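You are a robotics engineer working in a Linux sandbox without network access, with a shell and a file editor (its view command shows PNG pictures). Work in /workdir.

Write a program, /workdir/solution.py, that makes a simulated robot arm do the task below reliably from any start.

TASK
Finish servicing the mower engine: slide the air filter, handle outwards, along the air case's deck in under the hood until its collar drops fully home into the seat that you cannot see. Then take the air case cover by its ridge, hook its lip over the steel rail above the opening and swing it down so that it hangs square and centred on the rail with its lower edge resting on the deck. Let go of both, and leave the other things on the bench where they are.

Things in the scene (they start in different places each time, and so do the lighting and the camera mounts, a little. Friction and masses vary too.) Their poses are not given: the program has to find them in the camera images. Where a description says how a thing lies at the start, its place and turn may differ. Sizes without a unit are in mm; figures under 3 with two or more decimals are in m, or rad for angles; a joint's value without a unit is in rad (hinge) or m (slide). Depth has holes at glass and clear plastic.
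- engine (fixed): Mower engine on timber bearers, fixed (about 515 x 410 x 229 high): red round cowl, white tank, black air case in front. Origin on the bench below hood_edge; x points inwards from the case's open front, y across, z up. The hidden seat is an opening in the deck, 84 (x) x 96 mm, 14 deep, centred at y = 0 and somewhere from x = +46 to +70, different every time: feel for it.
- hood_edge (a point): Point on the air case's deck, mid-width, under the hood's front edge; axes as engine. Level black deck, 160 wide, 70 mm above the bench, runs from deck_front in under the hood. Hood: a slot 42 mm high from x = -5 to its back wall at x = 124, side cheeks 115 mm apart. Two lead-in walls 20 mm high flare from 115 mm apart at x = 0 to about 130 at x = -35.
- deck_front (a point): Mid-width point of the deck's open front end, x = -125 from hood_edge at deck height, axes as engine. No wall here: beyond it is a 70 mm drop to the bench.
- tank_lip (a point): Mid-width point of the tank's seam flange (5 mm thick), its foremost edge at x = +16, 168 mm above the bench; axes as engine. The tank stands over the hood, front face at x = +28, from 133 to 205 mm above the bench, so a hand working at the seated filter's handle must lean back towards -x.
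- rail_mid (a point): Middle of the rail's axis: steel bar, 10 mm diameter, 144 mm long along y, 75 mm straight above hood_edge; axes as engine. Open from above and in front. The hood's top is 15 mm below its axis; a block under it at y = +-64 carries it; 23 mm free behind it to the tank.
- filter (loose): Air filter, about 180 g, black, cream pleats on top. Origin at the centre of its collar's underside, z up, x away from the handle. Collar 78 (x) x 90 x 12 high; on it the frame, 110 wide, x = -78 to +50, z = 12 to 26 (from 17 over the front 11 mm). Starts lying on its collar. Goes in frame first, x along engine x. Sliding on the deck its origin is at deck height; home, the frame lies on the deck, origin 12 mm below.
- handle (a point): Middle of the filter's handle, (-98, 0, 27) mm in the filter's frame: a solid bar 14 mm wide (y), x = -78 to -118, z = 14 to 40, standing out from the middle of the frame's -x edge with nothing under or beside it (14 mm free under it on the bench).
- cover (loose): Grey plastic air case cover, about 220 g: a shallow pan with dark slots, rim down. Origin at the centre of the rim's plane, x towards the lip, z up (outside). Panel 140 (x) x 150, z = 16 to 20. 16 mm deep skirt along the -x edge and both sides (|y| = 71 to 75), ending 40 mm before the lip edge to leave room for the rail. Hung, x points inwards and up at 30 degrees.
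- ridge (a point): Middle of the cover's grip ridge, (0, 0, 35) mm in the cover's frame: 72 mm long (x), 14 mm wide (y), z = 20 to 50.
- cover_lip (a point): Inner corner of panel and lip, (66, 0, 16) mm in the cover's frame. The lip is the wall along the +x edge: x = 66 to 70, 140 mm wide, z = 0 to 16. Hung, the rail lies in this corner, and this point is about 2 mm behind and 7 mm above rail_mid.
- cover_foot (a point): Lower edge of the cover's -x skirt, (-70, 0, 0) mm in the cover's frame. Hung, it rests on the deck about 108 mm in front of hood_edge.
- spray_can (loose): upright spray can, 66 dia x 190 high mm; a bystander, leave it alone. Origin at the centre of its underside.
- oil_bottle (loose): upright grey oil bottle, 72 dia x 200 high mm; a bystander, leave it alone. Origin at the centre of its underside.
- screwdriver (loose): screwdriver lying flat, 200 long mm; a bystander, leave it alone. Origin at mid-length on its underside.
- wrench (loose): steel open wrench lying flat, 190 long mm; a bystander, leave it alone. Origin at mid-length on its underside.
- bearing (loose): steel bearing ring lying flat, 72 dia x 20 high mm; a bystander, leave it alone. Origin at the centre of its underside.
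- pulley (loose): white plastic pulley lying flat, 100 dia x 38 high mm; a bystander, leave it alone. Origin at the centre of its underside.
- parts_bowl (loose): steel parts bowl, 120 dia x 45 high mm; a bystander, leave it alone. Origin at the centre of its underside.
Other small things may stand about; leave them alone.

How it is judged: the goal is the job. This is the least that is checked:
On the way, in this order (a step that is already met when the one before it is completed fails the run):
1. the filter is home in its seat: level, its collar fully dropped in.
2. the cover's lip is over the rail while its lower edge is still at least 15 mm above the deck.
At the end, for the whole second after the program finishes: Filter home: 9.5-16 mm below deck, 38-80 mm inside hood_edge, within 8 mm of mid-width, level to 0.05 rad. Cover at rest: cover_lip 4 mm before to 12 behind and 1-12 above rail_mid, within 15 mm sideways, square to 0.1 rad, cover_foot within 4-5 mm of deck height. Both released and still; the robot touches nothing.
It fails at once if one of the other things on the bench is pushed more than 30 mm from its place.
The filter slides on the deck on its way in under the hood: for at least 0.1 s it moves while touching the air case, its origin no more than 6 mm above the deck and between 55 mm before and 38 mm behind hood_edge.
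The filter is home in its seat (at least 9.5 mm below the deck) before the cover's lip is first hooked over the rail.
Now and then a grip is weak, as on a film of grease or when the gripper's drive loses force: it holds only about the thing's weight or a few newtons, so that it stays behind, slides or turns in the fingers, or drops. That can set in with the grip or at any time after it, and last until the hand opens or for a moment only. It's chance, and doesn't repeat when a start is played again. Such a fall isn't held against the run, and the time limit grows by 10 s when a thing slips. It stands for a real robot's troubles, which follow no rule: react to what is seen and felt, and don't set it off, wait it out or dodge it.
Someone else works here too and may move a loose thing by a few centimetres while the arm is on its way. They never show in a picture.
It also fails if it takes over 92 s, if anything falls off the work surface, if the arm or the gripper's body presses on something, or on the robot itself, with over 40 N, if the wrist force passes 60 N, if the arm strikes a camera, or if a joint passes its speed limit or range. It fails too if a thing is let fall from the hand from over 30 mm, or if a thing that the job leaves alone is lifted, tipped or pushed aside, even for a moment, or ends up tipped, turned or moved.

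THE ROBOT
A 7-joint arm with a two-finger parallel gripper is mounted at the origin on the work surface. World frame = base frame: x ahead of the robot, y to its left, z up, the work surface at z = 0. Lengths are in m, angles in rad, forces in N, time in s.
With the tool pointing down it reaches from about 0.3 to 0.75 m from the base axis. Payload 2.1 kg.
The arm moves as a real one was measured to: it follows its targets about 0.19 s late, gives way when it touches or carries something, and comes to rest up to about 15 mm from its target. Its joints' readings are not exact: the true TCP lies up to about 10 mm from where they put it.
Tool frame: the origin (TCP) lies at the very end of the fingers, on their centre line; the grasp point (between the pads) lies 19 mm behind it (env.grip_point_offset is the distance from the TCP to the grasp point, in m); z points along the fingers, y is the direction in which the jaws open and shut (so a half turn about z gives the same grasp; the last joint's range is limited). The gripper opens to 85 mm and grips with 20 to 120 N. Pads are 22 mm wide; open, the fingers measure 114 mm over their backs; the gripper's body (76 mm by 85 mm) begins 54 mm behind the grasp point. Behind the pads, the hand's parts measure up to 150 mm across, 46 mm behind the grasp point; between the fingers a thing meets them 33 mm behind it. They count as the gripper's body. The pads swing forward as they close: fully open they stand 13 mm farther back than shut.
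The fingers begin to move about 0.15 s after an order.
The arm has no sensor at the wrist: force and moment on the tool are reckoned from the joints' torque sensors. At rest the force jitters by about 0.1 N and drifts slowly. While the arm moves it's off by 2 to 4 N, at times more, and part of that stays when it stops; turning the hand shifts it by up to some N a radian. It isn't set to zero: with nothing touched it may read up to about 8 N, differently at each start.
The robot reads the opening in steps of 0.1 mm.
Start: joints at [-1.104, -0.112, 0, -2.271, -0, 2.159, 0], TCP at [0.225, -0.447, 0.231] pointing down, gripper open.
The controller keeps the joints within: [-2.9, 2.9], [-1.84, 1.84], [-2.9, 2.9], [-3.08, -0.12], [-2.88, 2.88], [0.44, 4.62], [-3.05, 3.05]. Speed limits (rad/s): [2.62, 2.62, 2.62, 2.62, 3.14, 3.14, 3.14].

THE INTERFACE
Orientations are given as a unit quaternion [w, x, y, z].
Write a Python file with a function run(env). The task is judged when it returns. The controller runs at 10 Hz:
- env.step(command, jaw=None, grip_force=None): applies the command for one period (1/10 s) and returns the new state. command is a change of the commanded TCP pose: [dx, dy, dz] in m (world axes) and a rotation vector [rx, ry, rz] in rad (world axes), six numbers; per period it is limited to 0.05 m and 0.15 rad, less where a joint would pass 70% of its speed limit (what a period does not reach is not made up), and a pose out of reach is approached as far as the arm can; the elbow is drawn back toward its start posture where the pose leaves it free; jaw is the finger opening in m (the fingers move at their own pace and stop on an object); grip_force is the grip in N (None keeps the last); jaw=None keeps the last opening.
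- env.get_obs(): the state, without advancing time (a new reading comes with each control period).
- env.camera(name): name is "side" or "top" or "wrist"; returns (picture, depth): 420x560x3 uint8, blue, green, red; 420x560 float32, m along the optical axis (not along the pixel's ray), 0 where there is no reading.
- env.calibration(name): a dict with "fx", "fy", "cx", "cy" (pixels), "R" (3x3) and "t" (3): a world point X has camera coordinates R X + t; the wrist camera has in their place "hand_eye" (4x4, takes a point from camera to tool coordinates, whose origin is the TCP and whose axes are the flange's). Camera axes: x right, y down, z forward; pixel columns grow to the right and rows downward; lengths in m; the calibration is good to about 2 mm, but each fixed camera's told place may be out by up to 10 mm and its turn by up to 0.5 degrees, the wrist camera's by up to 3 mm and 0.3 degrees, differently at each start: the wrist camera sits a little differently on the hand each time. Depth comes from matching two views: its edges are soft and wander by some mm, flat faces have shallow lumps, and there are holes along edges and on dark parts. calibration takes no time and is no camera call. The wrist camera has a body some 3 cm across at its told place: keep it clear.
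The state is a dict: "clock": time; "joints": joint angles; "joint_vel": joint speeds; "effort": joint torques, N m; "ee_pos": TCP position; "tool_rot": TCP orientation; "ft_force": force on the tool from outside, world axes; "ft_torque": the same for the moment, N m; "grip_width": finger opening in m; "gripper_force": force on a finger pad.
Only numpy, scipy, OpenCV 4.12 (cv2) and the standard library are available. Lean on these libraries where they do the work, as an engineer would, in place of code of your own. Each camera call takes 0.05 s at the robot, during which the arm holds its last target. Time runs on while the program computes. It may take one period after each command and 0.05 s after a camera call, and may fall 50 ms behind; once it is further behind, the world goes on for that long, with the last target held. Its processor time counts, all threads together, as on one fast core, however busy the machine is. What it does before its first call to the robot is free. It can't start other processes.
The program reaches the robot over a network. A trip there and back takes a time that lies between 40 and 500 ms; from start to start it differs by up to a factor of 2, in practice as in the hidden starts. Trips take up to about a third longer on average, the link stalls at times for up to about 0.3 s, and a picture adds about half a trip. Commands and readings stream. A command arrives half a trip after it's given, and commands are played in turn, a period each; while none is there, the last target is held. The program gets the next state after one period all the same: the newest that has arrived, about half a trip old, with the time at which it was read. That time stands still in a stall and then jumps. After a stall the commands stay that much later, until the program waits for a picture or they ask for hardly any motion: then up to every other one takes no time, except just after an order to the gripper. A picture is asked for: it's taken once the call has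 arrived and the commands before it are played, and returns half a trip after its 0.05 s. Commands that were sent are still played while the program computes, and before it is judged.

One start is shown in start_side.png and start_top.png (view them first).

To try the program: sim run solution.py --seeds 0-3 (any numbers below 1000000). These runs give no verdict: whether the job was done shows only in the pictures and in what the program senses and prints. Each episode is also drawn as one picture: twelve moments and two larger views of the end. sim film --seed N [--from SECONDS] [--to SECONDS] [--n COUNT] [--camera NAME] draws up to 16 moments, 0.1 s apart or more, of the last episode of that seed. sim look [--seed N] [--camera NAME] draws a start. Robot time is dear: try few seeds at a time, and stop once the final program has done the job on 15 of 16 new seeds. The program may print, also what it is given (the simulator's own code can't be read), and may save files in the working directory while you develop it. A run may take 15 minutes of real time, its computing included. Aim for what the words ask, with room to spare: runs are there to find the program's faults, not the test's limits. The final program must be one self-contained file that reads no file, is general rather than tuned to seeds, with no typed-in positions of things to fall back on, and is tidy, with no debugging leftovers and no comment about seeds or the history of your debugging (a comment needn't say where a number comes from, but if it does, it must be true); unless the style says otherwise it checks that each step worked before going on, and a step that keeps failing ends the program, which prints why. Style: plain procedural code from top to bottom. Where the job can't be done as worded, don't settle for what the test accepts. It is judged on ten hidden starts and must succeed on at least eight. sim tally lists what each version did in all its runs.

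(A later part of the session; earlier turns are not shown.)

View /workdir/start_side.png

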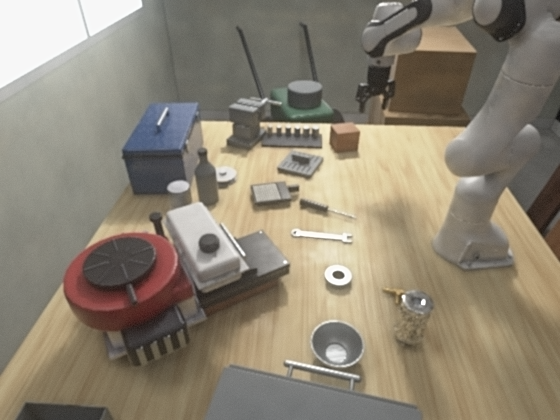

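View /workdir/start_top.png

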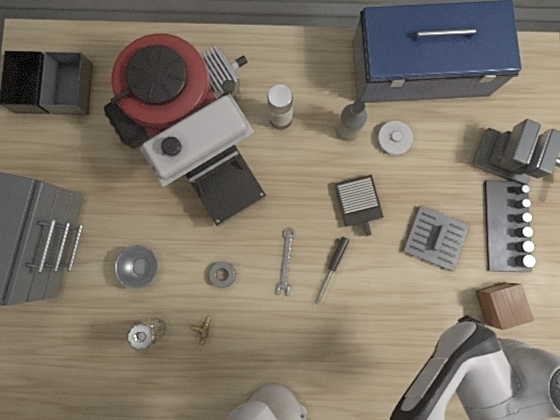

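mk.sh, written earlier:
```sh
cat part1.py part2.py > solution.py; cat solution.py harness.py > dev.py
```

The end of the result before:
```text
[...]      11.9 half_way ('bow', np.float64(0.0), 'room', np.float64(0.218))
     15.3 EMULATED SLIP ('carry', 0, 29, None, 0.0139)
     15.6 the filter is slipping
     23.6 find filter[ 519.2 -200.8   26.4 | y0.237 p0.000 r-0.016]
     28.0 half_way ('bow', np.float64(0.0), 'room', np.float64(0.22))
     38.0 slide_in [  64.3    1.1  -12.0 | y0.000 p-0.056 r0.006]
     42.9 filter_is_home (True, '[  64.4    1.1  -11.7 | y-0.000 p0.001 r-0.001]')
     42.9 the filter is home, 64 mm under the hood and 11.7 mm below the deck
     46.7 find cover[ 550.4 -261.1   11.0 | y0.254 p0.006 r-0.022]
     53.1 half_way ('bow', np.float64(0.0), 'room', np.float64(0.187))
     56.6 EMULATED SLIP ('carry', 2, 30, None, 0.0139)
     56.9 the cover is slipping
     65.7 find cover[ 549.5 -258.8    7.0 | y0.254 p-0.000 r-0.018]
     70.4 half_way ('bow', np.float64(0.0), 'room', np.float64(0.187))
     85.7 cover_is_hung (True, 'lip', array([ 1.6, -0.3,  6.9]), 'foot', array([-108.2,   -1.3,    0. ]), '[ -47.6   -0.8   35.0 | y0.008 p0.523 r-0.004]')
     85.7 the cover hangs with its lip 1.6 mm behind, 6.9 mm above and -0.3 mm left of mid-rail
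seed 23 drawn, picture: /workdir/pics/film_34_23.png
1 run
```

```bash
cd /workdir && md5sum solution.py && wc -l solution.py && sim run solution.py --seeds 100-103
```

```bash
cd /workdir && cat solution.py | head -430
```

```bash
cd /workdir && cat solution.py | tail -n +431
```

```text
0264b4df7b87f70a3c20ef19de2dbd1c  solution.py
853 solution.py
seed 100: ran (53.17 s, 0.81 s of it while the program computed)
  peaks (forces smoothed over 0.04 s; joint_speed as a share of its limit): {'wrist_N': 13.68, 'joint_speed': 0.37}
  printed:
    the filter is home, 72 mm under the hood and 11.6 mm below the deck
    the cover hangs with its lip 1.4 mm behind, 7.0 mm above and 1.4 mm left of mid-rail
seed 101: ran (71.1 s, 0.75 s of it while the program computed)
  peaks (forces smoothed over 0.04 s; joint_speed as a share of its limit): {'wrist_N': 17.04, 'joint_speed': 0.4}
  printed:
    a corner of the filter has caught on a cheek; stepping aside
    a corner of the filter has caught on a cheek; stepping aside
    a corner of the filter has caught on a cheek; stepping aside
    a corner of the filter has caught on a cheek; stepping aside
    the filter is not home yet
    the filter is home, 56 mm under the hood and 12.4 mm below the deck
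    the cover hangs with its lip 1.0 mm behind, 6.7 mm above and 5.3 mm left of mid-rail
seed 102: ran (50.45 s, 0.92 s of it while the program computed)
  peaks (forces smoothed over 0.04 s; joint_speed as a share of its limit): {'wrist_N': 13.5, 'joint_speed': 0.45}; upsets: ['filter was moved 26 mm at 6.2 s']
  printed:
    the filter is home, 65 mm under the hood and 11.8 mm below the deck
    the cover hangs with its lip 1.7 mm behind, 7.1 mm above and 2.9 mm left of mid-rail
seed 103: ran (49.89 s, 0.97 s of it while the program computed)
  peaks (forces smoothed over 0.04 s; joint_speed as a share of its limit): {'wrist_N': 13.1, 'joint_speed': 0.34}; upsets: ['filter was moved 18 mm at 5.7 s']
  printed:
    the filter is home, 69 mm under the hood and 12.3 mm below the deck
    the cover hangs with its lip 1.5 mm behind, 6.7 mm above and 4.9 mm left of mid-rail
seed 100 drawn, picture: /workdir/pics/film_38_100.png
seed 101 drawn, picture: /workdir/pics/film_38_101.png
seed 102 drawn, picture: /workdir/pics/film_38_102.png
seed 103 drawn, picture: /workdir/pics/film_38_103.png
4 run
```

```text
"""Slide the air filter into its seat, then hang the air case cover on its rail.

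Poses are 4x4 matrices, lengths in m, angles in rad.  The top camera says roughly where
things are; the wrist camera measures them, and how they sit in the fingers; the seat,
the rail and the deck are found by feel, with the arm's own give as the spring.
"""
from types import SimpleNamespace

import cv2
import numpy as np
from numpy.linalg import inv, norm
from scipy.ndimage import binary_opening
from scipy.optimize import least_squares
from scipy.spatial.transform import Rotation


# ---------------------------------------------------------------- poses

def pose(x=0.0, y=0.0, z=0.0, yaw=0.0, pitch=0.0):
    """A positive pitch raises the x axis."""
    T = np.eye(4)
    T[:3, :3] = Rotation.from_euler("ZY", [yaw, -pitch]).as_matrix()
    T[:3, 3] = x, y, z
    return T


def hand(x, z, lean):
    """Fingers down, jaws across y, the wrist leaning back towards -x."""
    return pose(x, 0, z, pitch=lean) @ np.diag([1.0, -1.0, -1.0, 1.0])


def apply(T, points):
    return np.asarray(points) @ T[:3, :3].T + T[:3, 3]


def difference(A, B):
    """Shift and rotation vector, in world axes, that take pose B to pose A."""
    turn = Rotation.from_matrix(A[:3, :3] @ B[:3, :3].T).as_rotvec()
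    return np.r_[A[:3, 3] - B[:3, 3], turn]


def shifted(T, change):
    out = T.copy()
    out[:3, 3] += change[:3]
    out[:3, :3] = Rotation.from_rotvec(change[3:]).as_matrix() @ T[:3, :3]
    return out


def raised(T, height):
    return pose(z=height) @ T


def yaw_of(T):
    return np.arctan2(T[1, 0], T[0, 0])


def pitch_of(T):
    return np.arctan2(T[2, 0], T[2, 2])


def tilt_of(T):
    return np.arccos(min(T[2, 2], 1.0))


def levelled(T):
    return pose(*T[:3, 3], yaw=yaw_of(T))


# ---------------------------------------------------------------- the things
# face and mark: upward rectangles (x0, x1, half width, z), the large one and a raised one.
# edges: for each of the two, which of its sides (-x, +x, -y, +y) fall away.
# profile: the segments (x0, z0, x1, z1) of the mid-plane that show between the fingers.
# look, hover, grasp: poses of the hand in the thing's frame.  The filter is held at the far
# end of its handle, so a small lean clears rail and tank; a large one brings the arm near
# a singularity over the bench.
# on_deck: where it can be laid on the deck, in the engine's frame.

DECK_HEIGHT = 0.070
ENGINE = SimpleNamespace(
    name="engine", rest=DECK_HEIGHT,
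    face=(-0.125, -0.040, 0.080, 0.0), mark=(0.045, 0.085, 0.060, 0.135),
    edges=((1, 0, 1, 1), (0, 0, 0, 0)),
    look=hand(-0.115, 0.110, 0.33))
FILTER = SimpleNamespace(
    name="filter", rest=0.0,
    face=(-0.078, 0.050, 0.055, 0.026), mark=(-0.118, -0.078, 0.007, 0.040),
    edges=((1, 1, 1, 1), (1, 0, 1, 1)),
    profile=np.array([(-0.118, 0.014, -0.118, 0.040), (-0.118, 0.040, -0.078, 0.040),
                      (-0.078, 0.026, -0.043, 0.026), (-0.043, 0.0246, 0.044, 0.0246)]),
    look=hand(-0.050, 0.140, 0.17), hover=hand(-0.105, 0.070, 0.17),
    grasp=hand(-0.101, 0.023, 0.17), on_deck=pose(-0.080))
COVER = SimpleNamespace(
    name="cover", rest=0.0,
    face=(-0.070, 0.070, 0.075, 0.020), mark=(-0.036, 0.036, 0.007, 0.050),
    edges=((1, 1, 1, 1), (1, 1, 1, 1)),
    profile=np.array([(-0.036, 0.020, -0.036, 0.050), (-0.036, 0.050, 0.036, 0.050),
                      (-0.070, 0.020, -0.036, 0.020)]),
    look=hand(-0.010, 0.140, 0.10), hover=hand(-0.003, 0.080, 0.0),
    grasp=hand(-0.003, 0.028, 0.0), on_deck=pose(-0.105))

PLEATS = (-0.043, 0.044, 0.048, 0.0246)         # as the wrist camera shows them, just below the frame's top
COLLAR_NOSE = 0.039             # the collar's front edge, x in the filter's frame
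SEAT_NEAR, SEAT_FAR = 0.046, 0.070
SEAT_DROP = 0.012
RAIL = np.array([0.0, 0.0, 0.075])              # in the engine's frame
RAIL_HOOKED = np.array([0.061, 0.0, 0.011])     # the rail's axis in the hung cover's frame
COVER_LIP = np.array([0.066, 0.0, 0.016])
COVER_FOOT = np.array([-0.070, 0.0, 0.0])
HOOK_PITCH = np.radians(15)     # leaves the cover's foot 32 mm above the deck

OPEN, AJAR = 0.085, 0.045
GRIP, LOOSE_GRIP = 100.0, 20.0
TRIES = 4
CELL = 0.004                    # grid on which shapes are searched for


# ---------------------------------------------------------------- seeing

def make_view(depth, calibration, camera_pose):
    return SimpleNamespace(
        depth=np.where(depth > 0, depth, np.nan), pose=camera_pose,
        focal=np.array([calibration["fx"], calibration["fy"]]),
        centre=np.array([calibration["cx"], calibration["cy"]]))


def cloud(view, frame, stride):
    """The picture's points in the given frame; NaN where there is no reading."""
    depth = view.depth[::stride, ::stride, None]
    v, u = np.indices(depth.shape[:2]) * stride
    rays = (np.stack([u, v], -1) - view.centre) / view.focal
    return apply(inv(frame) @ view.pose, np.concatenate([rays * depth, depth], -1))


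def probe(view, frame, points):
    """What the camera sees on its lines of sight through the points, in their frame."""
    to_camera = inv(view.pose) @ frame
    local = apply(to_camera, points)
    ahead = np.maximum(local[..., 2:], 1e-3)
    pixel = np.rint(local[..., :2] / ahead * view.focal + view.centre).astype(int)
    inside = np.clip(pixel, 0, np.array(view.depth.shape[::-1]) - 1)
    depth = view.depth[inside[..., 1], inside[..., 0]]
    depth[(inside != pixel).any(-1)] = np.nan
    return apply(inv(to_camera), local / ahead * depth[..., None])


def grid(xs, ys, z):
    x, y = np.meshgrid(xs, ys)
    return np.stack([x, y, np.full_like(x, z)], -1)


def within(points, rect, margin=0.0):
    x, y = points[..., 0], points[..., 1]
    return (x > rect[0] - margin) & (x < rect[1] + margin) & (abs(y) < rect[2] + margin)


def plane_through(points):
    """A frame on the best plane through the points, z up, x nearest the world's x."""
    middle = points.mean(0)
    normal = np.linalg.svd(points - middle, full_matrices=False)[2][2]
    normal *= np.sign(normal[2])
    y = np.cross(normal, [1.0, 0.0, 0.0])
    y /= norm(y)
    T = np.eye(4)
    T[:3] = np.c_[np.cross(y, normal), y, normal, middle]
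    return T


def match_shape(view, thing, base, reach, tolerance):
    """Best place and turn for the thing with its origin on the plane base: (score, pose)."""
    axis = np.arange(-reach, reach, CELL)
    layers = [(abs(probe(view, base, grid(axis, axis, z))[..., 2] - z) < tolerance).astype(np.float32)
              for z in (thing.face[3], thing.mark[3])]
    half = np.arange(-35, 36) * CELL
    best = (-np.inf, None)
    for yaw in np.radians(np.arange(-180, 180, 10)):
        points = apply(pose(yaw=-yaw), grid(half, half, 0.0))
        face, mark = within(points, thing.face), within(points, thing.mark)
        rim = within(points, thing.face, 0.012) & ~face
        rim &= bool(thing.edges[0][1]) | (points[..., 0] < thing.face[1])
        kernels = (face / face.sum() - rim / rim.sum(), 0.5 * mark / mark.sum())
        score = sum(cv2.filter2D(layer, -1, kernel.astype(np.float32), borderType=cv2.BORDER_CONSTANT)
                    for layer, kernel in zip(layers, kernels))
        _, top, _, (i, j) = cv2.minMaxLoc(score)
        if top > best[0]:
            best = (top, base @ pose(axis[i], axis[j], yaw=yaw))
    return best


def face_points(thing):
    """Sample points on the large face, away from the raised one, and on the raised one."""
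    x0, x1, w, z = thing.face
    face = grid(np.arange(x0 + 0.004, x1 - 0.003, 0.004), np.arange(0.005 - w, w - 0.003, 0.005), z).reshape(-1, 3)
    x0, x1, _, z = thing.mark
    mark = grid(np.arange(x0 + 0.004, x1 - 0.003, 0.002), [-0.003, 0.0, 0.003], z).reshape(-1, 3)
    if thing is FILTER:
        face[within(face, PLEATS), 2] = PLEATS[3]
    return face[~within(face, thing.mark, 0.006)], mark


def edge_points(view, thing, T, reach):
    """Where the faces are seen to fall away: points, outward normals, offsets from the model."""
    steps = np.arange(-reach - 0.003, reach + 0.003, 0.0005)
    found = []
    for (x0, x1, w, z), sides in zip((thing.face, thing.mark), thing.edges):
        xs, ys = np.arange(x0 + 0.004, x1 - 0.003, 0.004), np.arange(0.003 - w, w - 0.002, 0.004)
        lines = (([x0], ys, (-1, 0, 0)), ([x1], ys, (1, 0, 0)), (xs, [-w], (0, -1, 0)), (xs, [w], (0, 1, 0)))
        for used, (line_x, line_y, normal) in zip(sides, lines):
            if not used:
                continue
            line, normal = grid(line_x, line_y, z).reshape(-1, 3), np.array(normal, float)
            seen = probe(view, T, line[:, None] + steps[:, None] * normal)
            on, below = abs(seen[..., 2] - z) < 0.0025, seen[..., 2] - z < -0.0025
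            last = np.cumsum(on * 1 - below, 1).argmax(1).clip(5, len(steps) - 7)
            row = np.arange(len(line))
            window = last[:, None] + np.arange(6)
            good = (on[row, last] & (on[row[:, None], window - 5].sum(1) >= 4)
                    & (below[row[:, None], window + 1].sum(1) >= 3))
            points = seen[row, last][good]
            found.append(np.c_[points, np.tile(normal, (len(points), 1)), (points - line[good]) @ normal])
    found = np.concatenate(found)
    return found[:, :3], found[:, 3:6], found[:, 6]


def robust_solve(A, b):
    """Least squares that discounts residuals of more than about a millimetre."""
    weight = np.ones(len(b))
    for _ in range(4):
        x = np.linalg.solve(A.T * weight @ A + 1e-6 * np.eye(3), A.T * weight @ b)
        weight = 1 / (1 + ((b - A @ x) / 0.001) ** 2)
    return x


def refine(view, thing, T):
    """Fit the thing's faces and edges to a wrist picture, from a near guess; None if they don't fit."""
    def heights(points):
        return (probe(view, T, points) - points)[..., 2]

    face, mark = face_points(thing)
    tops = face if thing is ENGINE else np.r_[face, mark]
    for reach, band in ((0.016, 0.010), (0.008, 0.005), (0.004, 0.003), (0.003, 0.002)):
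        height = heights(tops)
        on = abs(height) < band
        if on.sum() < 40:
            return None
        z, roll, pitch = robust_solve(np.c_[np.ones(on.sum()), tops[on, 1], -tops[on, 0]], height[on])
        T = T @ shifted(np.eye(4), np.array([0, 0, z, roll, pitch, 0]))
        points, normals, offsets = edge_points(view, thing, T, reach)
        x, y, yaw = robust_solve(np.c_[normals[:, :2], np.cross(points, normals)[:, 2]], offsets)
        T = T @ pose(x, y, yaw=yaw)
    fits = abs(offsets) < 0.002
    if fits.sum() < 0.75 * len(fits) or any((fits & (normals[:, axis] != 0)).sum() < 8 for axis in (0, 1)):
        return None
    parts = [(thing.face, face)] if thing is ENGINE else [(thing.face, face), (thing.mark, mark)]
    for (x0, x1, w, z), points in parts:
        height, beside = heights(points), heights(grid(np.linspace(x0, x1, 20), [-w - 0.008, w + 0.008], z))
        seen_through = (height < -0.004).sum() >= 0.15 * (abs(height) < 0.003).sum()
        too_wide = (abs(beside) < 0.002).mean(1).max() > 0.4
        if seen_through or too_wide:
            return None
    return T


def search(view, thing, near):
    """Look for the thing in a wrist picture, on each of the large planes about a point."""
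    points = cloud(view, np.eye(4), 7)
    normals = np.cross(points[2:, :-2] - points[:-2, :-2], points[:-2, 2:] - points[:-2, :-2]).reshape(-1, 3)
    points = points[:-2, :-2].reshape(-1, 3)
    normals /= norm(normals, axis=1, keepdims=True)
    keep = (norm(points - near, axis=1) < 0.25) & (points[:, 2] > 0.014) & (abs(normals[:, 2]) > 0.4)
    points, normals = points[keep], normals[keep]
    for _ in range(5):
        if len(points) < 60:
            break
        every = len(points) // 60
        on = abs(normals[::every] @ points.T - (normals * points).sum(1)[::every, None]) < 0.003
        on = on[on.sum(1).argmax()]
        plane = plane_through(points[on])
        score, T = match_shape(view, thing, plane @ pose(z=-thing.face[3]), 0.2, 0.004)
        T = refine(view, thing, T) if score > 0.5 else None
        if T is not None:
            return T
        points, normals = points[~on], normals[~on]
    return None


def profile_distances(points, segments):
    """Distance of each (x, z) point from each segment."""
    along = segments[:, 2:] - segments[:, :2]
    offset = points[:, None] - segments[:, :2]
    share = ((offset * along).sum(-1) / (along ** 2).sum(-1)).clip(0, 1)
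    return norm(offset - share[..., None] * along, axis=-1)


def fit_profile(view, thing, tool, held):
    """The held thing's pose in the tool's frame; None if it is not near the guess held.

    The flat pads leave it free only to slide and turn in their plane.
    """
    points = cloud(view, tool, 2).reshape(-1, 3)
    points = apply(inv(held), points[abs(points[:, 1]) < 0.003])
    points = points[profile_distances(points[:, ::2], thing.profile).min(1) < 0.030]
    if len(points) < 60:
        return None
    pivot = inv(held)[:3, 3] * [1, 0, 1]

    def slip(p):
        return pose(*(pivot + [p[0], 0, p[1]]), pitch=p[2]) @ pose(*-pivot)

    def distances(p):
        return profile_distances(apply(inv(slip(p)), points)[:, ::2], thing.profile)

    p = np.zeros(3)
    for scale in (0.004, 0.0007):
        p = least_squares(lambda p: distances(p).min(1), p + 1e-4, x_scale=(0.01, 0.01, 0.2),
                          loss="cauchy", f_scale=scale, max_nfev=20).x
    back, top = (distances(p) < 0.0012).sum(0)[:2]
    return held @ slip(p) if back >= 20 and top >= 20 else None


def top_view(arm):
    calibration = arm.env.calibration("top")
    to_camera = np.eye(4)
    to_camera[:3] = np.c_[calibration["R"], calibration["t"]]
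    return make_view(cv2.medianBlur(arm.env.camera("top")[1], 3), calibration, inv(to_camera))


def survey(view, thing):
    """The rough pose, from a top picture, of a thing that lies level on the bench."""
    points = cloud(view, np.eye(4), 6).reshape(-1, 3)
    bench = np.eye(4)
    for band in (0.025, 0.010, 0.005):
        bench = plane_through(points[abs(apply(inv(bench), points)[:, 2]) < band])
    score, T = match_shape(view, thing, bench @ pose(z=thing.rest), 0.6, 0.007)
    if score < 0.85:
        raise RuntimeError(f"cannot see the {thing.name} lying the right way up")
    return pose(T[0, 3], T[1, 3], thing.rest, yaw_of(T))


def tall_things(view, engine):
    """Where on the bench, apart from the engine, something stands as high as things are carried."""
    points = cloud(view, np.eye(4), 2)
    tall = (points[..., 2] > DECK_HEIGHT + 0.020) & (points[..., 2] < 0.22)
    points = points[binary_opening(tall, np.ones((2, 2)))]
    x, y, _ = apply(inv(engine), points).T
    return points[(x < -0.05) | (abs(y) > 0.15), :2]


def wrist_view(arm):
    depth = arm.env.camera("wrist")[1]
    arm.obs = arm.env.get_obs()
    return make_view(depth, arm.lens, tool_pose(arm) @ arm.hand_eye)


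def calibrate_wrist_camera(arm):
    """Correct the camera's told place with the open pads, whose faces it can see."""
    points = cloud(wrist_view(arm), tool_pose(arm), 1).reshape(-1, 3)
    x, y, _ = points[(points[:, 2] > -0.045) & (points[:, 2] < -0.025)].T
    half = arm.obs["grip_width"] / 2
    inner = [y[(abs(x) < 0.006) & (abs(y - side) < 0.006)] for side in (-half, half)]
    flank = x[(abs(x + 0.011) < 0.005) & (abs(abs(y) - half - 0.003) < 0.003)]
    if min(len(flank), *map(len, inner)) > 30:
        arm.hand_eye[:2, 3] -= np.median(flank) + 0.011, np.mean([np.median(side) for side in inner])


# ---------------------------------------------------------------- moving

PERIOD = 0.1
STEERING = 0.15     # share of a sideways error that is trimmed away each period
TRIM_LIMIT = np.array([0.015, 0.015, 0.015, 0.04, 0.04, 0.04])


def tool_pose(arm):
    T = np.eye(4)
    T[:3, :3] = Rotation.from_quat(np.roll(arm.obs["tool_rot"], -1)).as_matrix()
    T[:3, 3] = arm.obs["ee_pos"]
    return T


def connect(env):
    """The arm's record.  Its command is its goal plus a trim that makes up for its sag."""
    lens = env.calibration("wrist")
    arm = SimpleNamespace(env=env, obs=env.get_obs(), lens=lens, hand_eye=np.array(lens["hand_eye"]),
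                          trim=np.zeros(6))
    arm.tare = arm.obs["ft_force"].copy()
    arm.start = arm.goal = arm.command = arm.released = tool_pose(arm)
    return arm


def tick(arm, goal, **gripper):
    command = shifted(goal, arm.trim)
    arm.obs = arm.env.step(difference(command, arm.command), **gripper)
    arm.command, arm.goal = command, goal


def pause(arm, seconds, **gripper):
    for _ in range(round(seconds / PERIOD)):
        tick(arm, arm.goal, **gripper)


def rest(arm):
    """Wait out the arm's lag, then until fresh readings show the hand still."""
    pause(arm, 0.4)
    for _ in range(12):
        before, clock = tool_pose(arm), arm.obs["clock"]
        pause(arm, PERIOD)
        creep = difference(tool_pose(arm), before)
        if arm.obs["clock"] > clock + PERIOD / 2 and norm(creep[:3]) < 0.0006 and norm(creep[3:]) < 0.002:
            break


def settle(arm, tolerance):
    """Come to rest, and correct the trim until the hand is within tolerance of its goal."""
    rest(arm)
    for _ in range(3):
        error = difference(arm.goal, tool_pose(arm))
        if norm(error[:3]) < tolerance and norm(error[3:]) < 6 * tolerance:
            break
        arm.trim = (arm.trim + error).clip(-TRIM_LIMIT, TRIM_LIMIT)
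        rest(arm)


def load(arm):
    """The force on the hand, less what was read when it last stood free."""
    return arm.obs["ft_force"] - arm.tare


def move(arm, goal, speed, limit=18.0, keep=None):
    """Move smoothly to goal; False if stopped by a force over limit, or once keep(arm) fails."""
    start, trim = arm.goal, arm.trim
    limit = max(limit, norm(load(arm)) + 5)
```

```text
    change = difference(goal, start)
    count = int(max(norm(change[:3]) / speed, norm(change[3:]) / 0.6) / PERIOD) + 3
    for t in np.arange(1, count + 1) / count:
        share = t * t * (3 - 2 * t)
        if norm(change[:3]) > 0.07:
            arm.trim = trim * (1 - share)
        tick(arm, shifted(start, share * change))
        if norm(load(arm)) > limit:
            relax(arm)
            return False
        if keep is not None and not keep(arm):
            return False
    return True


def arrive(arm, goal, speed):
    """Bring the hand to rest at goal in free air, making up motion that a joint's speed cap cut off."""
    for _ in range(TRIES):
        if not move(arm, goal, speed):
            return False
        rest(arm)
        error = difference(goal, tool_pose(arm))
        if norm(error[:3]) < 0.018 and norm(error[3:]) < 0.06:
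            arm.tare = arm.obs["ft_force"].copy()
            return True
        arm.goal = arm.command = tool_pose(arm)
        arm.trim, speed = np.zeros(6), speed / 2
    return False


def relax(arm):
    """Stop pressing: bring the command back to where the hand is."""
    arm.goal, arm.trim = arm.command, np.zeros(6)
    move(arm, tool_pose(arm), 0.25, limit=np.inf)


def gripping(arm):
    return 0.008 < arm.obs["grip_width"] < 0.018


def gripping_firmly(arm):
    return gripping(arm) and arm.obs["gripper_force"] > GRIP / 3


def check_grip(arm, view, thing, held):
    """How the thing sits in the hand in this picture; None if gone or slipped too far to use."""
    held = fit_profile(view, thing, tool_pose(arm), held) if gripping(arm) else None
    if held is None:
        return None
    slip = thing.grasp @ held
    shift = apply(slip, thing.grasp[:3, 3]) - thing.grasp[:3, 3]
    return held if abs(pitch_of(slip)) < 0.2 and abs(shift[0]) < 0.02 and abs(shift[2]) < 0.010 else None


def let_go(arm):
    """Open the fingers and draw them straight back."""
    relax(arm)
    arm.released = tool_pose(arm)
    pause(arm, 0.5, jaw=AJAR)
    move(arm, arm.goal @ pose(z=-0.05), 0.12)
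    pause(arm, PERIOD, jaw=OPEN)


# ---------------------------------------------------------------- finding and taking

def travel(arm, engine, goal):
    """Take the empty hand to goal, keeping it above the case and in front of the tank."""
    x, y, z = apply(inv(engine), goal[:3, 3])
    if abs(y) < 0.2:
        goal = engine @ pose(min(0, -0.09 - x), 0, max(0, 0.1 - z)) @ inv(engine) @ goal
    if arm.goal[2, 3] < 0.11:
        move(arm, raised(arm.goal, 0.12 - arm.goal[2, 3]), 0.2)
    if not arrive(arm, goal, 0.3):
        raise RuntimeError("the empty hand cannot get to where it is sent")


def facing(thing, T, heading):
    """From above the cover is the same both ways round: take the way that is nearer to heading."""
    if thing is COVER and T[:2, 0] @ heading[:2, 0] < 0:
        return T @ pose(yaw=np.pi)
    return T


def locate(view, engine, thing, guess):
    """The thing's pose in a wrist picture, at the guess or anywhere about it; None if not seen."""
    guesses = [guess]
    if thing is FILTER:     # under the hood too little of it shows for a free search
        guesses += [engine @ pose(x, 0, -SEAT_DROP / 2) for x in np.arange(SEAT_FAR, 0, -0.015)]
    for start in guesses:
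        T = refine(view, thing, start)
        if T is not None:
            return T
    T = search(view, thing, guess[:3, 3])
    return None if T is None else facing(thing, T, guess)


def find(arm, engine, thing, guess):
    """Find the thing with the wrist camera: at the guess, from higher up, then by the top camera."""
    for attempt in range(3):
        if attempt == 2:
            travel(arm, engine, arm.start)
            guess = facing(thing, survey(top_view(arm), thing), guess)
        travel(arm, engine, raised(levelled(guess) @ thing.look, 0.12 * (attempt == 1)))
        T = locate(wrist_view(arm), engine, thing, guess)
        if T is not None:
            return T
    raise RuntimeError(f"cannot make out the {thing.name} from close by")


def measure_engine(arm, rough):
    """The engine's exact pose, from a close look at its bare deck."""
    travel(arm, rough, rough @ ENGINE.look)
    view = wrist_view(arm)
    for yaw in (0.0, 0.07, -0.07):
        engine = refine(view, ENGINE, rough @ pose(yaw=yaw))
        if engine is not None:
            return engine
    raise RuntimeError("cannot make out the air case's deck")


def take(arm, thing, T):
    """Grip the thing seen at T; its pose in the hand, or None with the hand open and clear."""
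    for _ in range(TRIES):
        if not arrive(arm, T @ thing.hover, 0.15):
            return None
        seen = refine(wrist_view(arm), thing, T)
        if seen is None:
            return None
        moved, T = norm(seen[:3, 3] - T[:3, 3]), seen
        if moved < 0.010:
            break
    pause(arm, PERIOD, jaw=AJAR, grip_force=GRIP)
    if move(arm, T @ pose(z=0.002) @ thing.grasp, 0.06, limit=10.0):
        arm.goal = T @ thing.grasp
        settle(arm, 0.003)
        pause(arm, 0.7, jaw=0.0)
        held = check_grip(arm, wrist_view(arm), thing, inv(thing.grasp))
        if held is not None and gripping_firmly(arm):
            return held
    print(f"no good grip on the {thing.name}")
    let_go(arm)
    return None


def put_down(arm, thing, place):
    """Lay a thing that has slipped flat at place, with a grip loose enough for it to turn back."""
    goal = place @ thing.grasp
    if gripping(arm) and move(arm, raised(goal, max(0, arm.goal[2, 3] - goal[2, 3])), 0.2, keep=gripping):
        pause(arm, PERIOD, jaw=0.0, grip_force=LOOSE_GRIP)
        move(arm, goal, 0.07, limit=14.0, keep=gripping)
    rest(arm)
    let_go(arm)


def clear_of_case(engine, thing, T):
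    """The nearest pose to T from which the thing can rise without catching under the deck."""
    def from_deck(points):
        local = apply(inv(engine), points)[..., :2]
        return local - local.clip((ENGINE.face[0], -ENGINE.face[2]), (np.inf, ENGINE.face[2]))

    x0, x1, w, z = thing.face
    outline = apply(T, grid(np.linspace(x0, x1, 15), np.linspace(-w, w, 15), z))
    x, y = from_deck(T[:3, 3])
    angles = yaw_of(engine) + np.arctan2(y, x) + np.linspace(-1, 1, 9)
    for distance in np.arange(0, 0.06, 0.005):
        shifts = distance * np.c_[np.cos(angles), np.sin(angles), 0 * angles]
        gaps = [norm(from_deck(outline + shift), axis=-1).min() for shift in shifts]
        if max(gaps) > 0.014:
            break
    return pose(*shifts[np.argmax(gaps)]) @ T


def half_way(arm, thing, start, goal):
    """A pose half way to goal, drawn towards the robot as far as is needed to pass the tall things."""
    middle = shifted(start, difference(goal, start) / 2)
    wanted = np.hypot(thing.face[1], thing.face[2]) + 0.03
    choices = [pose(*(-bow * middle[:2, 3] / norm(middle[:2, 3]))) @ middle for bow in (0, 0.02, 0.04, 0.06)]

    def room(via):
        path = np.r_[np.linspace(via, start, 3, endpoint=False), np.linspace(via, goal, 3, endpoint=False)]
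        return norm(path[:, None, :2, 3] - arm.tall, axis=-1).min(initial=wanted)

    return max(choices, key=room)


def carry(arm, engine, thing, held, goal):
    """Lift the thing and bring it to goal above the deck; its pose in the hand, or None if let go."""
    start = tool_pose(arm) @ held
    on_deck = refuge = engine @ thing.on_deck
    if start[2, 3] > DECK_HEIGHT - 0.02:
        route = [start @ pose(z=0.030), goal]
    else:
        clear = clear_of_case(engine, thing, start)
        if not np.allclose(clear, start):
            move(arm, raised(clear, 0.006) @ inv(held), 0.06, keep=gripping_firmly)
        refuge = pose(*clear[:2, 3], engine[2, 3] - DECK_HEIGHT, yaw_of(clear))
        lifted = raised(refuge, DECK_HEIGHT + 0.030)
        route = [raised(clear, 0.025), lifted, half_way(arm, thing, lifted, goal), goal]
    for waypoint in route:
        arrived = gripping_firmly(arm) and move(arm, waypoint @ inv(held), 0.2, keep=gripping_firmly)
        now_held = check_grip(arm, wrist_view(arm), thing, held) if arrived else None
        if now_held is None:
            print(f"the {thing.name} is slipping")
            over_deck = norm((tool_pose(arm) @ held - on_deck)[:2, 3]) < 0.07
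            dangling = arrived and thing is FILTER      # turned unnoticed: its nose may be below the deck
            put_down(arm, thing, on_deck if over_deck and not dangling else refuge)
            return None
        held = now_held
    return held


# ---------------------------------------------------------------- the filter

NOSE_DOWN = -0.05
MOUTH = -0.045      # with its origin past this x, the filter's front is between the cheeks


def filter_is_home(engine, T):
    local = inv(engine) @ T
    x, y, z = local[:3, 3]
    return (SEAT_NEAR - 0.007 < x < SEAT_FAR + 0.007 and abs(y) < 0.007
            and z < -SEAT_DROP + 0.002 and tilt_of(local) < 0.04)


def nose_at(x, height):
    """The filter, nose down, with its origin at x and its collar's front edge at height."""
    return pose(x, 0, height - COLLAR_NOSE * np.sin(NOSE_DOWN), pitch=NOSE_DOWN)


def slide_in(arm, engine, held, x, side):
    """Slide the filter inwards from x, nose down and side off the middle, until it stops.

    The heights asked for lie below the deck, so that the arm's give holds the collar on it.
    """
    track = [x] * 3
    while x < SEAT_FAR + 0.04 and gripping_firmly(arm):
        x += 0.005 if MOUTH < track[-1] and x < SEAT_NEAR - 0.01 else 0.0035
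        height = np.interp(x, (-0.09, -0.05, -0.01, 0.05), (0.005, -0.008, -0.009, -0.016))
        tick(arm, engine @ pose(y=side) @ nose_at(x, height) @ inv(held))
        felt = inv(engine) @ tool_pose(arm) @ held
        track.append(felt[0, 3])
        if track[-1] < MOUTH and side == 0:
            arm.trim[:3] -= STEERING * felt[1, 3] * engine[:3, 1]
            arm.trim[5] -= STEERING * yaw_of(felt)
        push = -load(arm) @ engine[:3, 0]
        stalled = track[-1] - track[-3] < 0.001 and x - track[-1] > 0.015
        if push > 20 or (stalled and push > 6):
            break


def seat_filter(arm, engine, held):
    """Slide the filter in until its collar meets the seat's far wall, and press it home."""
    def aim(T):
        return engine @ T @ inv(held)

    def felt():
        return apply(inv(engine) @ tool_pose(arm), held[:3, 3])

    x, side = felt()[0], 0.0
    if x < MOUTH:
        if x > -0.095:
            move(arm, aim(nose_at(-0.11, 0.008)), 0.08, keep=gripping)
        x = -0.09
        move(arm, aim(nose_at(x, 0.005)), 0.06, keep=gripping)
        settle(arm, 0.003)
        arm.tare = arm.obs["ft_force"].copy()
    for _ in range(TRIES):
        slide_in(arm, engine, held, x, side)
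        x, y, _ = felt()
        if x > MOUTH or not gripping_firmly(arm):
            break
        print("a corner of the filter has caught on a cheek; stepping aside")
        x, side = -0.09, y + 0.0025 * np.sign(y - side)     # further the way the lead-in wall pushed it
        move(arm, aim(pose(y=side) @ nose_at(x, 0.005)), 0.08, limit=35.0, keep=gripping)
        rest(arm)
    if x < SEAT_NEAR - 0.015 or not gripping_firmly(arm):
        rest(arm)
        return
    move(arm, aim(pose(x, 0, -SEAT_DROP - 0.009, pitch=NOSE_DOWN / 3)), 0.06, keep=gripping)
    rest(arm)

    # If it has ridden over the seat, draw it back until it drops.
    view = wrist_view(arm)
    deck, now_held = refine(view, ENGINE, engine), check_grip(arm, view, FILTER, held)
    if deck is None or now_held is None:
        return
    if (inv(deck) @ tool_pose(arm) @ now_held)[2, 3] > -SEAT_DROP / 2:
        print("the filter has not dropped; drawing it back")
        level = felt()[2]
        while felt()[2] > level - SEAT_DROP / 2 and x > SEAT_NEAR - 0.025 and gripping(arm):
            x -= 0.002
            tick(arm, aim(pose(x, 0, -SEAT_DROP - 0.006)))


def fit_filter(arm, engine, guess):
    """Get the filter home; returns the engine's pose as last measured."""
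    seen = None
    for _ in range(TRIES):
        guess = find(arm, engine, FILTER, guess) if seen is None else seen
        seen = None
        held = take(arm, FILTER, guess)
        if held is None:
            continue
        x, y, z = apply(inv(engine), guess[:3, 3])
        if x < -0.11 or abs(y) > 0.04 or z < -0.02:
            held = carry(arm, engine, FILTER, held, engine @ pose(-0.105, 0, 0.030))
        if held is None:
            guess = arm.released @ inv(FILTER.grasp)
            continue
        seat_filter(arm, engine, held)
        let_go(arm)
        guess = arm.released @ held
        travel(arm, engine, engine @ ENGINE.look)
        view = wrist_view(arm)
        deck = refine(view, ENGINE, engine)
        engine = engine if deck is None else deck       # the filter may be hiding the deck's edges
        seen = locate(view, engine, FILTER, guess)
        if seen is not None and filter_is_home(engine, seen):
            x, _, z = 1000 * apply(inv(engine), seen[:3, 3])
            print(f"the filter is home, {x:.0f} mm under the hood and {-z:.1f} mm below the deck")
            return engine
        print("the filter is not home yet")
    raise RuntimeError("could not seat the filter")


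# ---------------------------------------------------------------- the cover

def cover_is_hung(engine, T):
    local = inv(engine) @ T
    x, y, z = apply(local, COVER_LIP) - RAIL
    return (-0.002 < x < 0.008 and abs(y) < 0.010 and 0.003 < z < 0.011
            and abs(apply(local, COVER_FOOT)[2]) < 0.003 and abs(yaw_of(local)) < 0.06)


def on_rail(gap, lift):
    """The cover at its hooking pitch, with a gap between lip and rail and lifted off the rail."""
    return pose(*RAIL, pitch=HOOK_PITCH) @ pose(*(np.array([gap, 0, lift]) - RAIL_HOOKED))


def hook_cover(arm, engine, held):
    """Lower the lip behind the rail, draw it back against it and swing the cover down on to the deck.

    True if the lip was felt to go over the rail.  Negative gaps and lifts press on the rail.
    """
    def aim(T):
        return engine @ T @ inv(held)

    def felt(point):
        return apply(inv(engine) @ tool_pose(arm) @ held, point)

    def tick_centred(T):
        arm.trim[:3] -= STEERING * felt(np.zeros(3))[1] * engine[:3, 1]
        tick(arm, aim(T))

    for gap in (0.007, 0.012, 0.002):
        move(arm, aim(on_rail(gap, 0.025)), 0.05, keep=gripping)
        if gripping(arm):
            settle(arm, 0.0025)
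            arm.tare = arm.obs["ft_force"].copy()
            move(arm, aim(on_rail(gap, -0.006)), 0.035, keep=gripping)
        rest(arm)
        if not gripping(arm):
            return False
        now_held = check_grip(arm, wrist_view(arm), COVER, held)
        held = held if now_held is None else now_held
        hooked = felt(RAIL_HOOKED)[2] < RAIL[2] + 0.009
        if hooked:
            break

    inwards = (engine @ pose(pitch=HOOK_PITCH))[:3, 0]
    while hooked and load(arm) @ inwards < 3.0 and gap > -0.021:
        gap -= 0.002
        tick_centred(on_rail(gap, -0.004))
    rest(arm)

    pivot = felt(RAIL_HOOKED)
    foot = felt(COVER_FOOT) - pivot
    swing = np.arcsin(pivot[2] / norm(foot)) + np.arcsin(foot[2] / norm(foot))
    pressed = pose(*-pivot) @ inv(engine) @ arm.goal @ held
    for turn in np.linspace(0, swing, 15):
        tick_centred(pose(*pivot, pitch=turn) @ pressed)
    rest(arm)
    return hooked


def hang_cover(arm, engine, guess):
    """Get the cover hung, taking it up again as long as the picture shows that it is not."""
    seen = None
    for _ in range(TRIES):
        guess = find(arm, engine, COVER, guess) if seen is None else seen
        seen = None
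        held = take(arm, COVER, guess)
        if held is None:
            continue
        held = carry(arm, engine, COVER, held, engine @ on_rail(0.007, 0.055))
        if held is None:
            guess = arm.released @ inv(COVER.grasp)
            continue
        hooked = hook_cover(arm, engine, held)
        let_go(arm)
        guess = arm.released @ held
        travel(arm, engine, engine @ pose(z=0.03) @ ENGINE.look)
        seen = locate(wrist_view(arm), engine, COVER, guess)
        if hooked and seen is not None and cover_is_hung(engine, seen):
            x, y, z = 1000 * (apply(inv(engine) @ seen, COVER_LIP) - RAIL)
            print(f"the cover hangs with its lip {x:.1f} mm behind, {z:.1f} mm above and {y:.1f} mm left of mid-rail")
            return
        print("the cover does not hang right yet")
    raise RuntimeError("could not hang the cover")


def run(env):
    arm = connect(env)
    try:
        calibrate_wrist_camera(arm)
        view = top_view(arm)
        engine, air_filter, cover = (survey(view, thing) for thing in (ENGINE, FILTER, COVER))
        arm.tall = tall_things(view, engine)
        engine = measure_engine(arm, engine)
        engine = fit_filter(arm, engine, air_filter)
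        hang_cover(arm, engine, facing(COVER, cover, np.eye(4)))     # it is laid out lip away from the robot
    except RuntimeError as reason:
        print("giving up:", reason)
```

View /workdir/pics/film_38_101.png

```bash
cd /workdir && cat mk.sh lg.py; ls; cat harness.py 2>/dev/null
```

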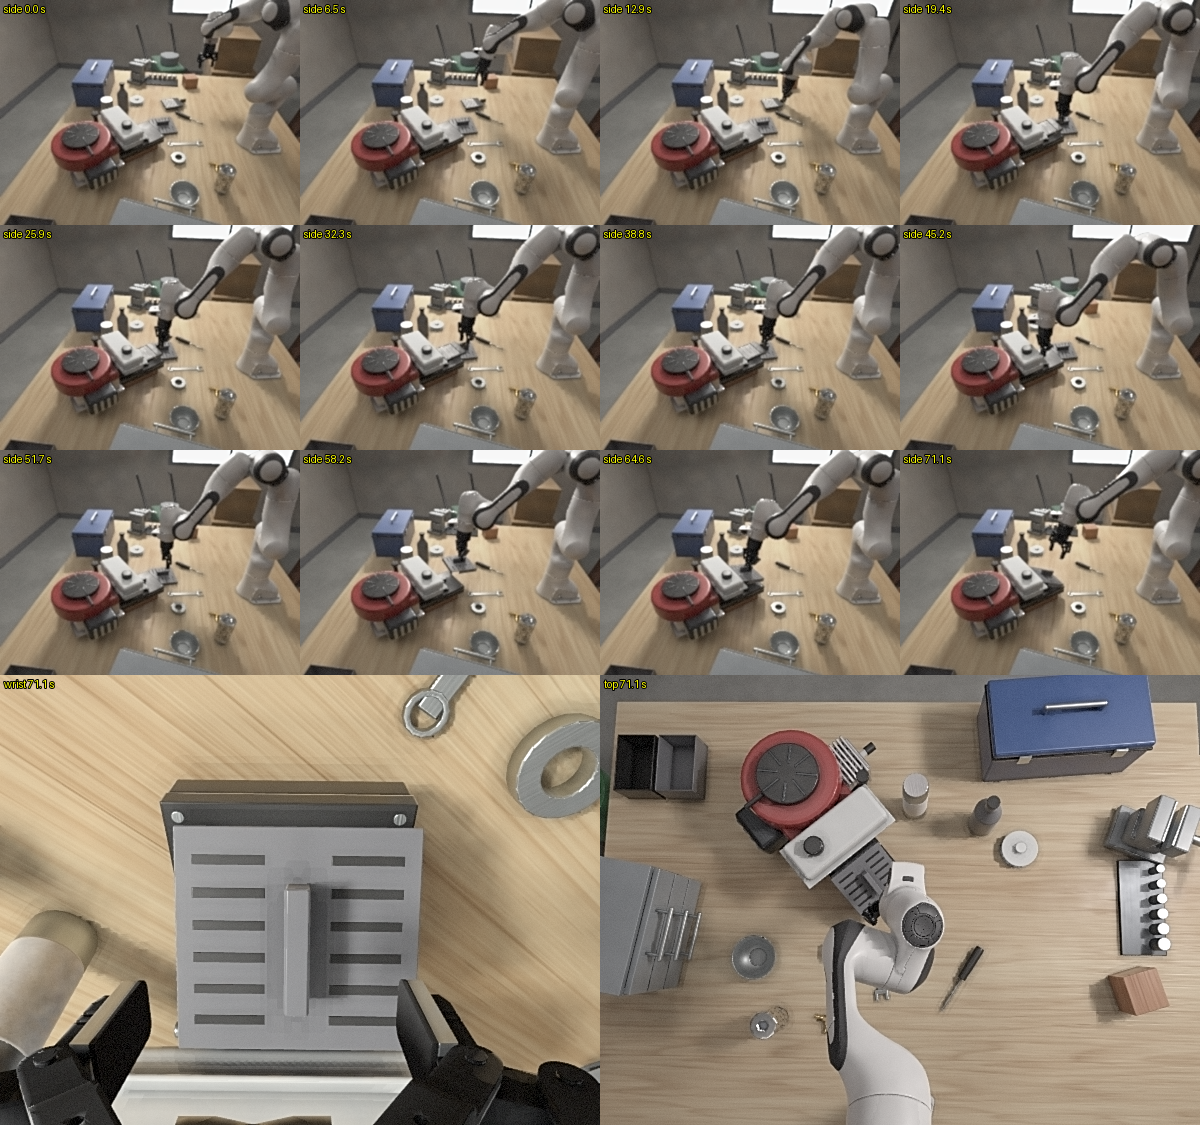

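```text
cat solution.py harness.py > dev.py
from t1 import *
import sys
from viz import col
np.set_printoptions(linewidth=220,suppress=True,precision=1)
L,S,ev,HE=pickle.load(open(f'd/r{sys.argv[1]}.pkl','rb'))
if sys.argv[2]=='img':
    ims=[]
    for t in map(float,sys.argv[3:]):
        s=min(S,key=lambda s:abs(s[5]['clock']-t));v=make_view(s[3],s[4],tp(s[5])@HE);P=cloud(v,np.eye(4),1)
        ims.append(np.vstack([cv2.imdecode(s[2],1),col(np.nan_to_num(P[...,2]),s[3]>0,0,.16)]))
    cv2.imwrite('m.png',np.hstack(ims))
elif sys.argv[2] in('seat_filter','hook_cover'):
  for n,i,a in ev:
    if n!=sys.argv[2]: continue
    E,H=a[:2];print()
    ref=pose(*RAIL_HOOKED) if n=='hook_cover' else np.eye(4)
    for j in range(i,min(len(L)-1,i+200)):
        tag,c,k,o,trim,_=L[j];g=L[j+1][5]
        if tag not in(n,'let_go','slide_in'): break
        if j%int(sys.argv[3]): continue
        G=inv(E)@g@H@ref;M=inv(E)@tp(o)@H@ref
        print(tag[:4],'%.1f'%o['clock'],G[:3,3]*1e3,'%.3f'%pitch_of(G),'| meas',M[:3,3]*1e3,'p%.3f y%.3f r%.3f'%(pitch_of(M),yaw_of(M),M[2,1]),'F',o['ft_force']@E[:3,:3],'My %.2f Mz %.2f'%(o['ft_torque']@E[:3,1],o['ft_torque'][2]),'trim',trim[:3]@E[:3,:3]*1e3,round(o['grip_width']*1e3,1),round(o['gripper_force']))
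else:
    t0,t1=map(float,sys.argv[2:4])
    for j in range(len(L)-1):
        tag,c,k,o,trim,_=L[j];g=L[j+1][5]
        if t0<=o['clock']<=t1: print(tag[:6],'%.1f'%o['clock'],g[:3,3]*1e3,'err',difference(g,tp(o))*1e3,'trim',trim*1e3,'F',o['ft_force'],round(o['grip_width']*1e3,1),round(o['gripper_force']),k or '')
a1.py
a2.py
a3.py
bias.py
coarse.py
d
dev.py
devb.py
devs_10.py
devs_22.py
devs_23.py
devs_6.py
devs_7.py
devs_8.py
devs_9.py
ed.py
ex1.py
ex2.py
harness.py
idr.py
lg.py
m.png
m2.png
mk.sh
over.py
pics
rec.py
s2.py
s3.py
s4.py
s5.py
s6.py
show.py
sl.sh
slip.py
solution.py
start_side.png
start_top.png
sysid.py
t1.py
t2.py
t3.py
viz.py

# ---- development harness
import pickle as _pk, os as _os, time as _time
_run=run
def _d(T): return None if T is None else '[%6.1f %6.1f %6.1f | y%.3f p%.3f r%.3f]'%(*(T[:3,3]*1e3),*(Rotation.from_matrix(T[:3,:3]).as_euler('ZYX')*[1,-1,1]))
class _Env:
    def __init__(s,e): s.e=e;s.L=[];s.S=[];s.tag='';s.arm=None;s.ev=[];s.hook=None;s.jaw=None
    def step(s,c,**k):
        if s.hook: k=s.hook(s,k)
        o=s.e.step(c,**k); s.L.append((s.tag,np.array(c),k,o,s.arm.trim.copy(),s.arm.goal)); return o
    def get_obs(s): return s.e.get_obs()
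    def calibration(s,n): return s.e.calibration(n)
    def camera(s,n):
        a=s.e.camera(n); s.S.append((s.tag,n,cv2.imencode('.jpg',a[0])[1],a[1].astype(np.float32),s.e.calibration(n),s.e.get_obs())); return a
def run(env):
    E=_Env(env);g=globals();out=[]
    def say(*a): out.append('%5.1f '%env.get_obs()['clock']+' '.join(map(str,a)))
    g['print']=say
    def wrap(n,rep=None):
        f=g[n]
        def w(*a,**k):
            old=E.tag;E.tag=n if rep!='keep' else old
            E.ev.append((n,len(E.L),[x for x in a if isinstance(x,np.ndarray)]))
            r=f(*a,**k);E.tag=old
            if callable(rep): say(n,rep(a,r))
            return r
        g[n]=w
    def conn(a,r): E.arm=r; return ''
    wrap('connect',conn)
    wrap('half_way',lambda a,r:('bow',round(norm((r-shifted(a[2],difference(a[3],a[2])/2))[:2,3]),3),'room',round(norm(np.r_[np.linspace(r,a[2],4),np.linspace(r,a[3],4)][:,None,:2,3]-a[0].tall,axis=-1).min(),3)))
    wrap('calibrate_wrist_camera',lambda a,r:((a[0].hand_eye-a[0].lens['hand_eye'])[:3,3]*1e3).round(1))
    wrap('measure_engine',lambda a,r:_d(r))
    wrap('find',lambda a,r:a[2].name+_d(r))
    wrap('check_grip',lambda a,r:(_d(None if r is None else inv(r)),round(a[0].obs['grip_width']*1e3,1),round(a[0].obs['gripper_force'])))
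    wrap('filter_is_home',lambda a,r:(bool(r),_d(inv(a[0])@a[1])))
    wrap('cover_is_hung',lambda a,r:(bool(r),'lip',((apply(inv(a[0])@a[1],COVER_LIP)-RAIL)*1e3).round(1),'foot',(apply(inv(a[0])@a[1],COVER_FOOT)*1e3).round(1),_d(inv(a[0])@a[1])))
    wrap('slide_in',lambda a,r:_d(inv(a[1])@tool_pose(a[0])@a[2]))
    for n in ('take','carry','seat_filter','hook_cover','let_go','put_down'): wrap(n)
    if '_setup' in g: _setup(E,say)
    try: _run(E)
    finally:
        del g['print']
        k=len(_os.listdir('d'));print('log',k);print('\n'.join(o for o in out if 'connect' not in o))
        _pk.dump((E.L,E.S,E.ev,E.arm.hand_eye),open(f'd/r{k}.pkl','wb'))
```

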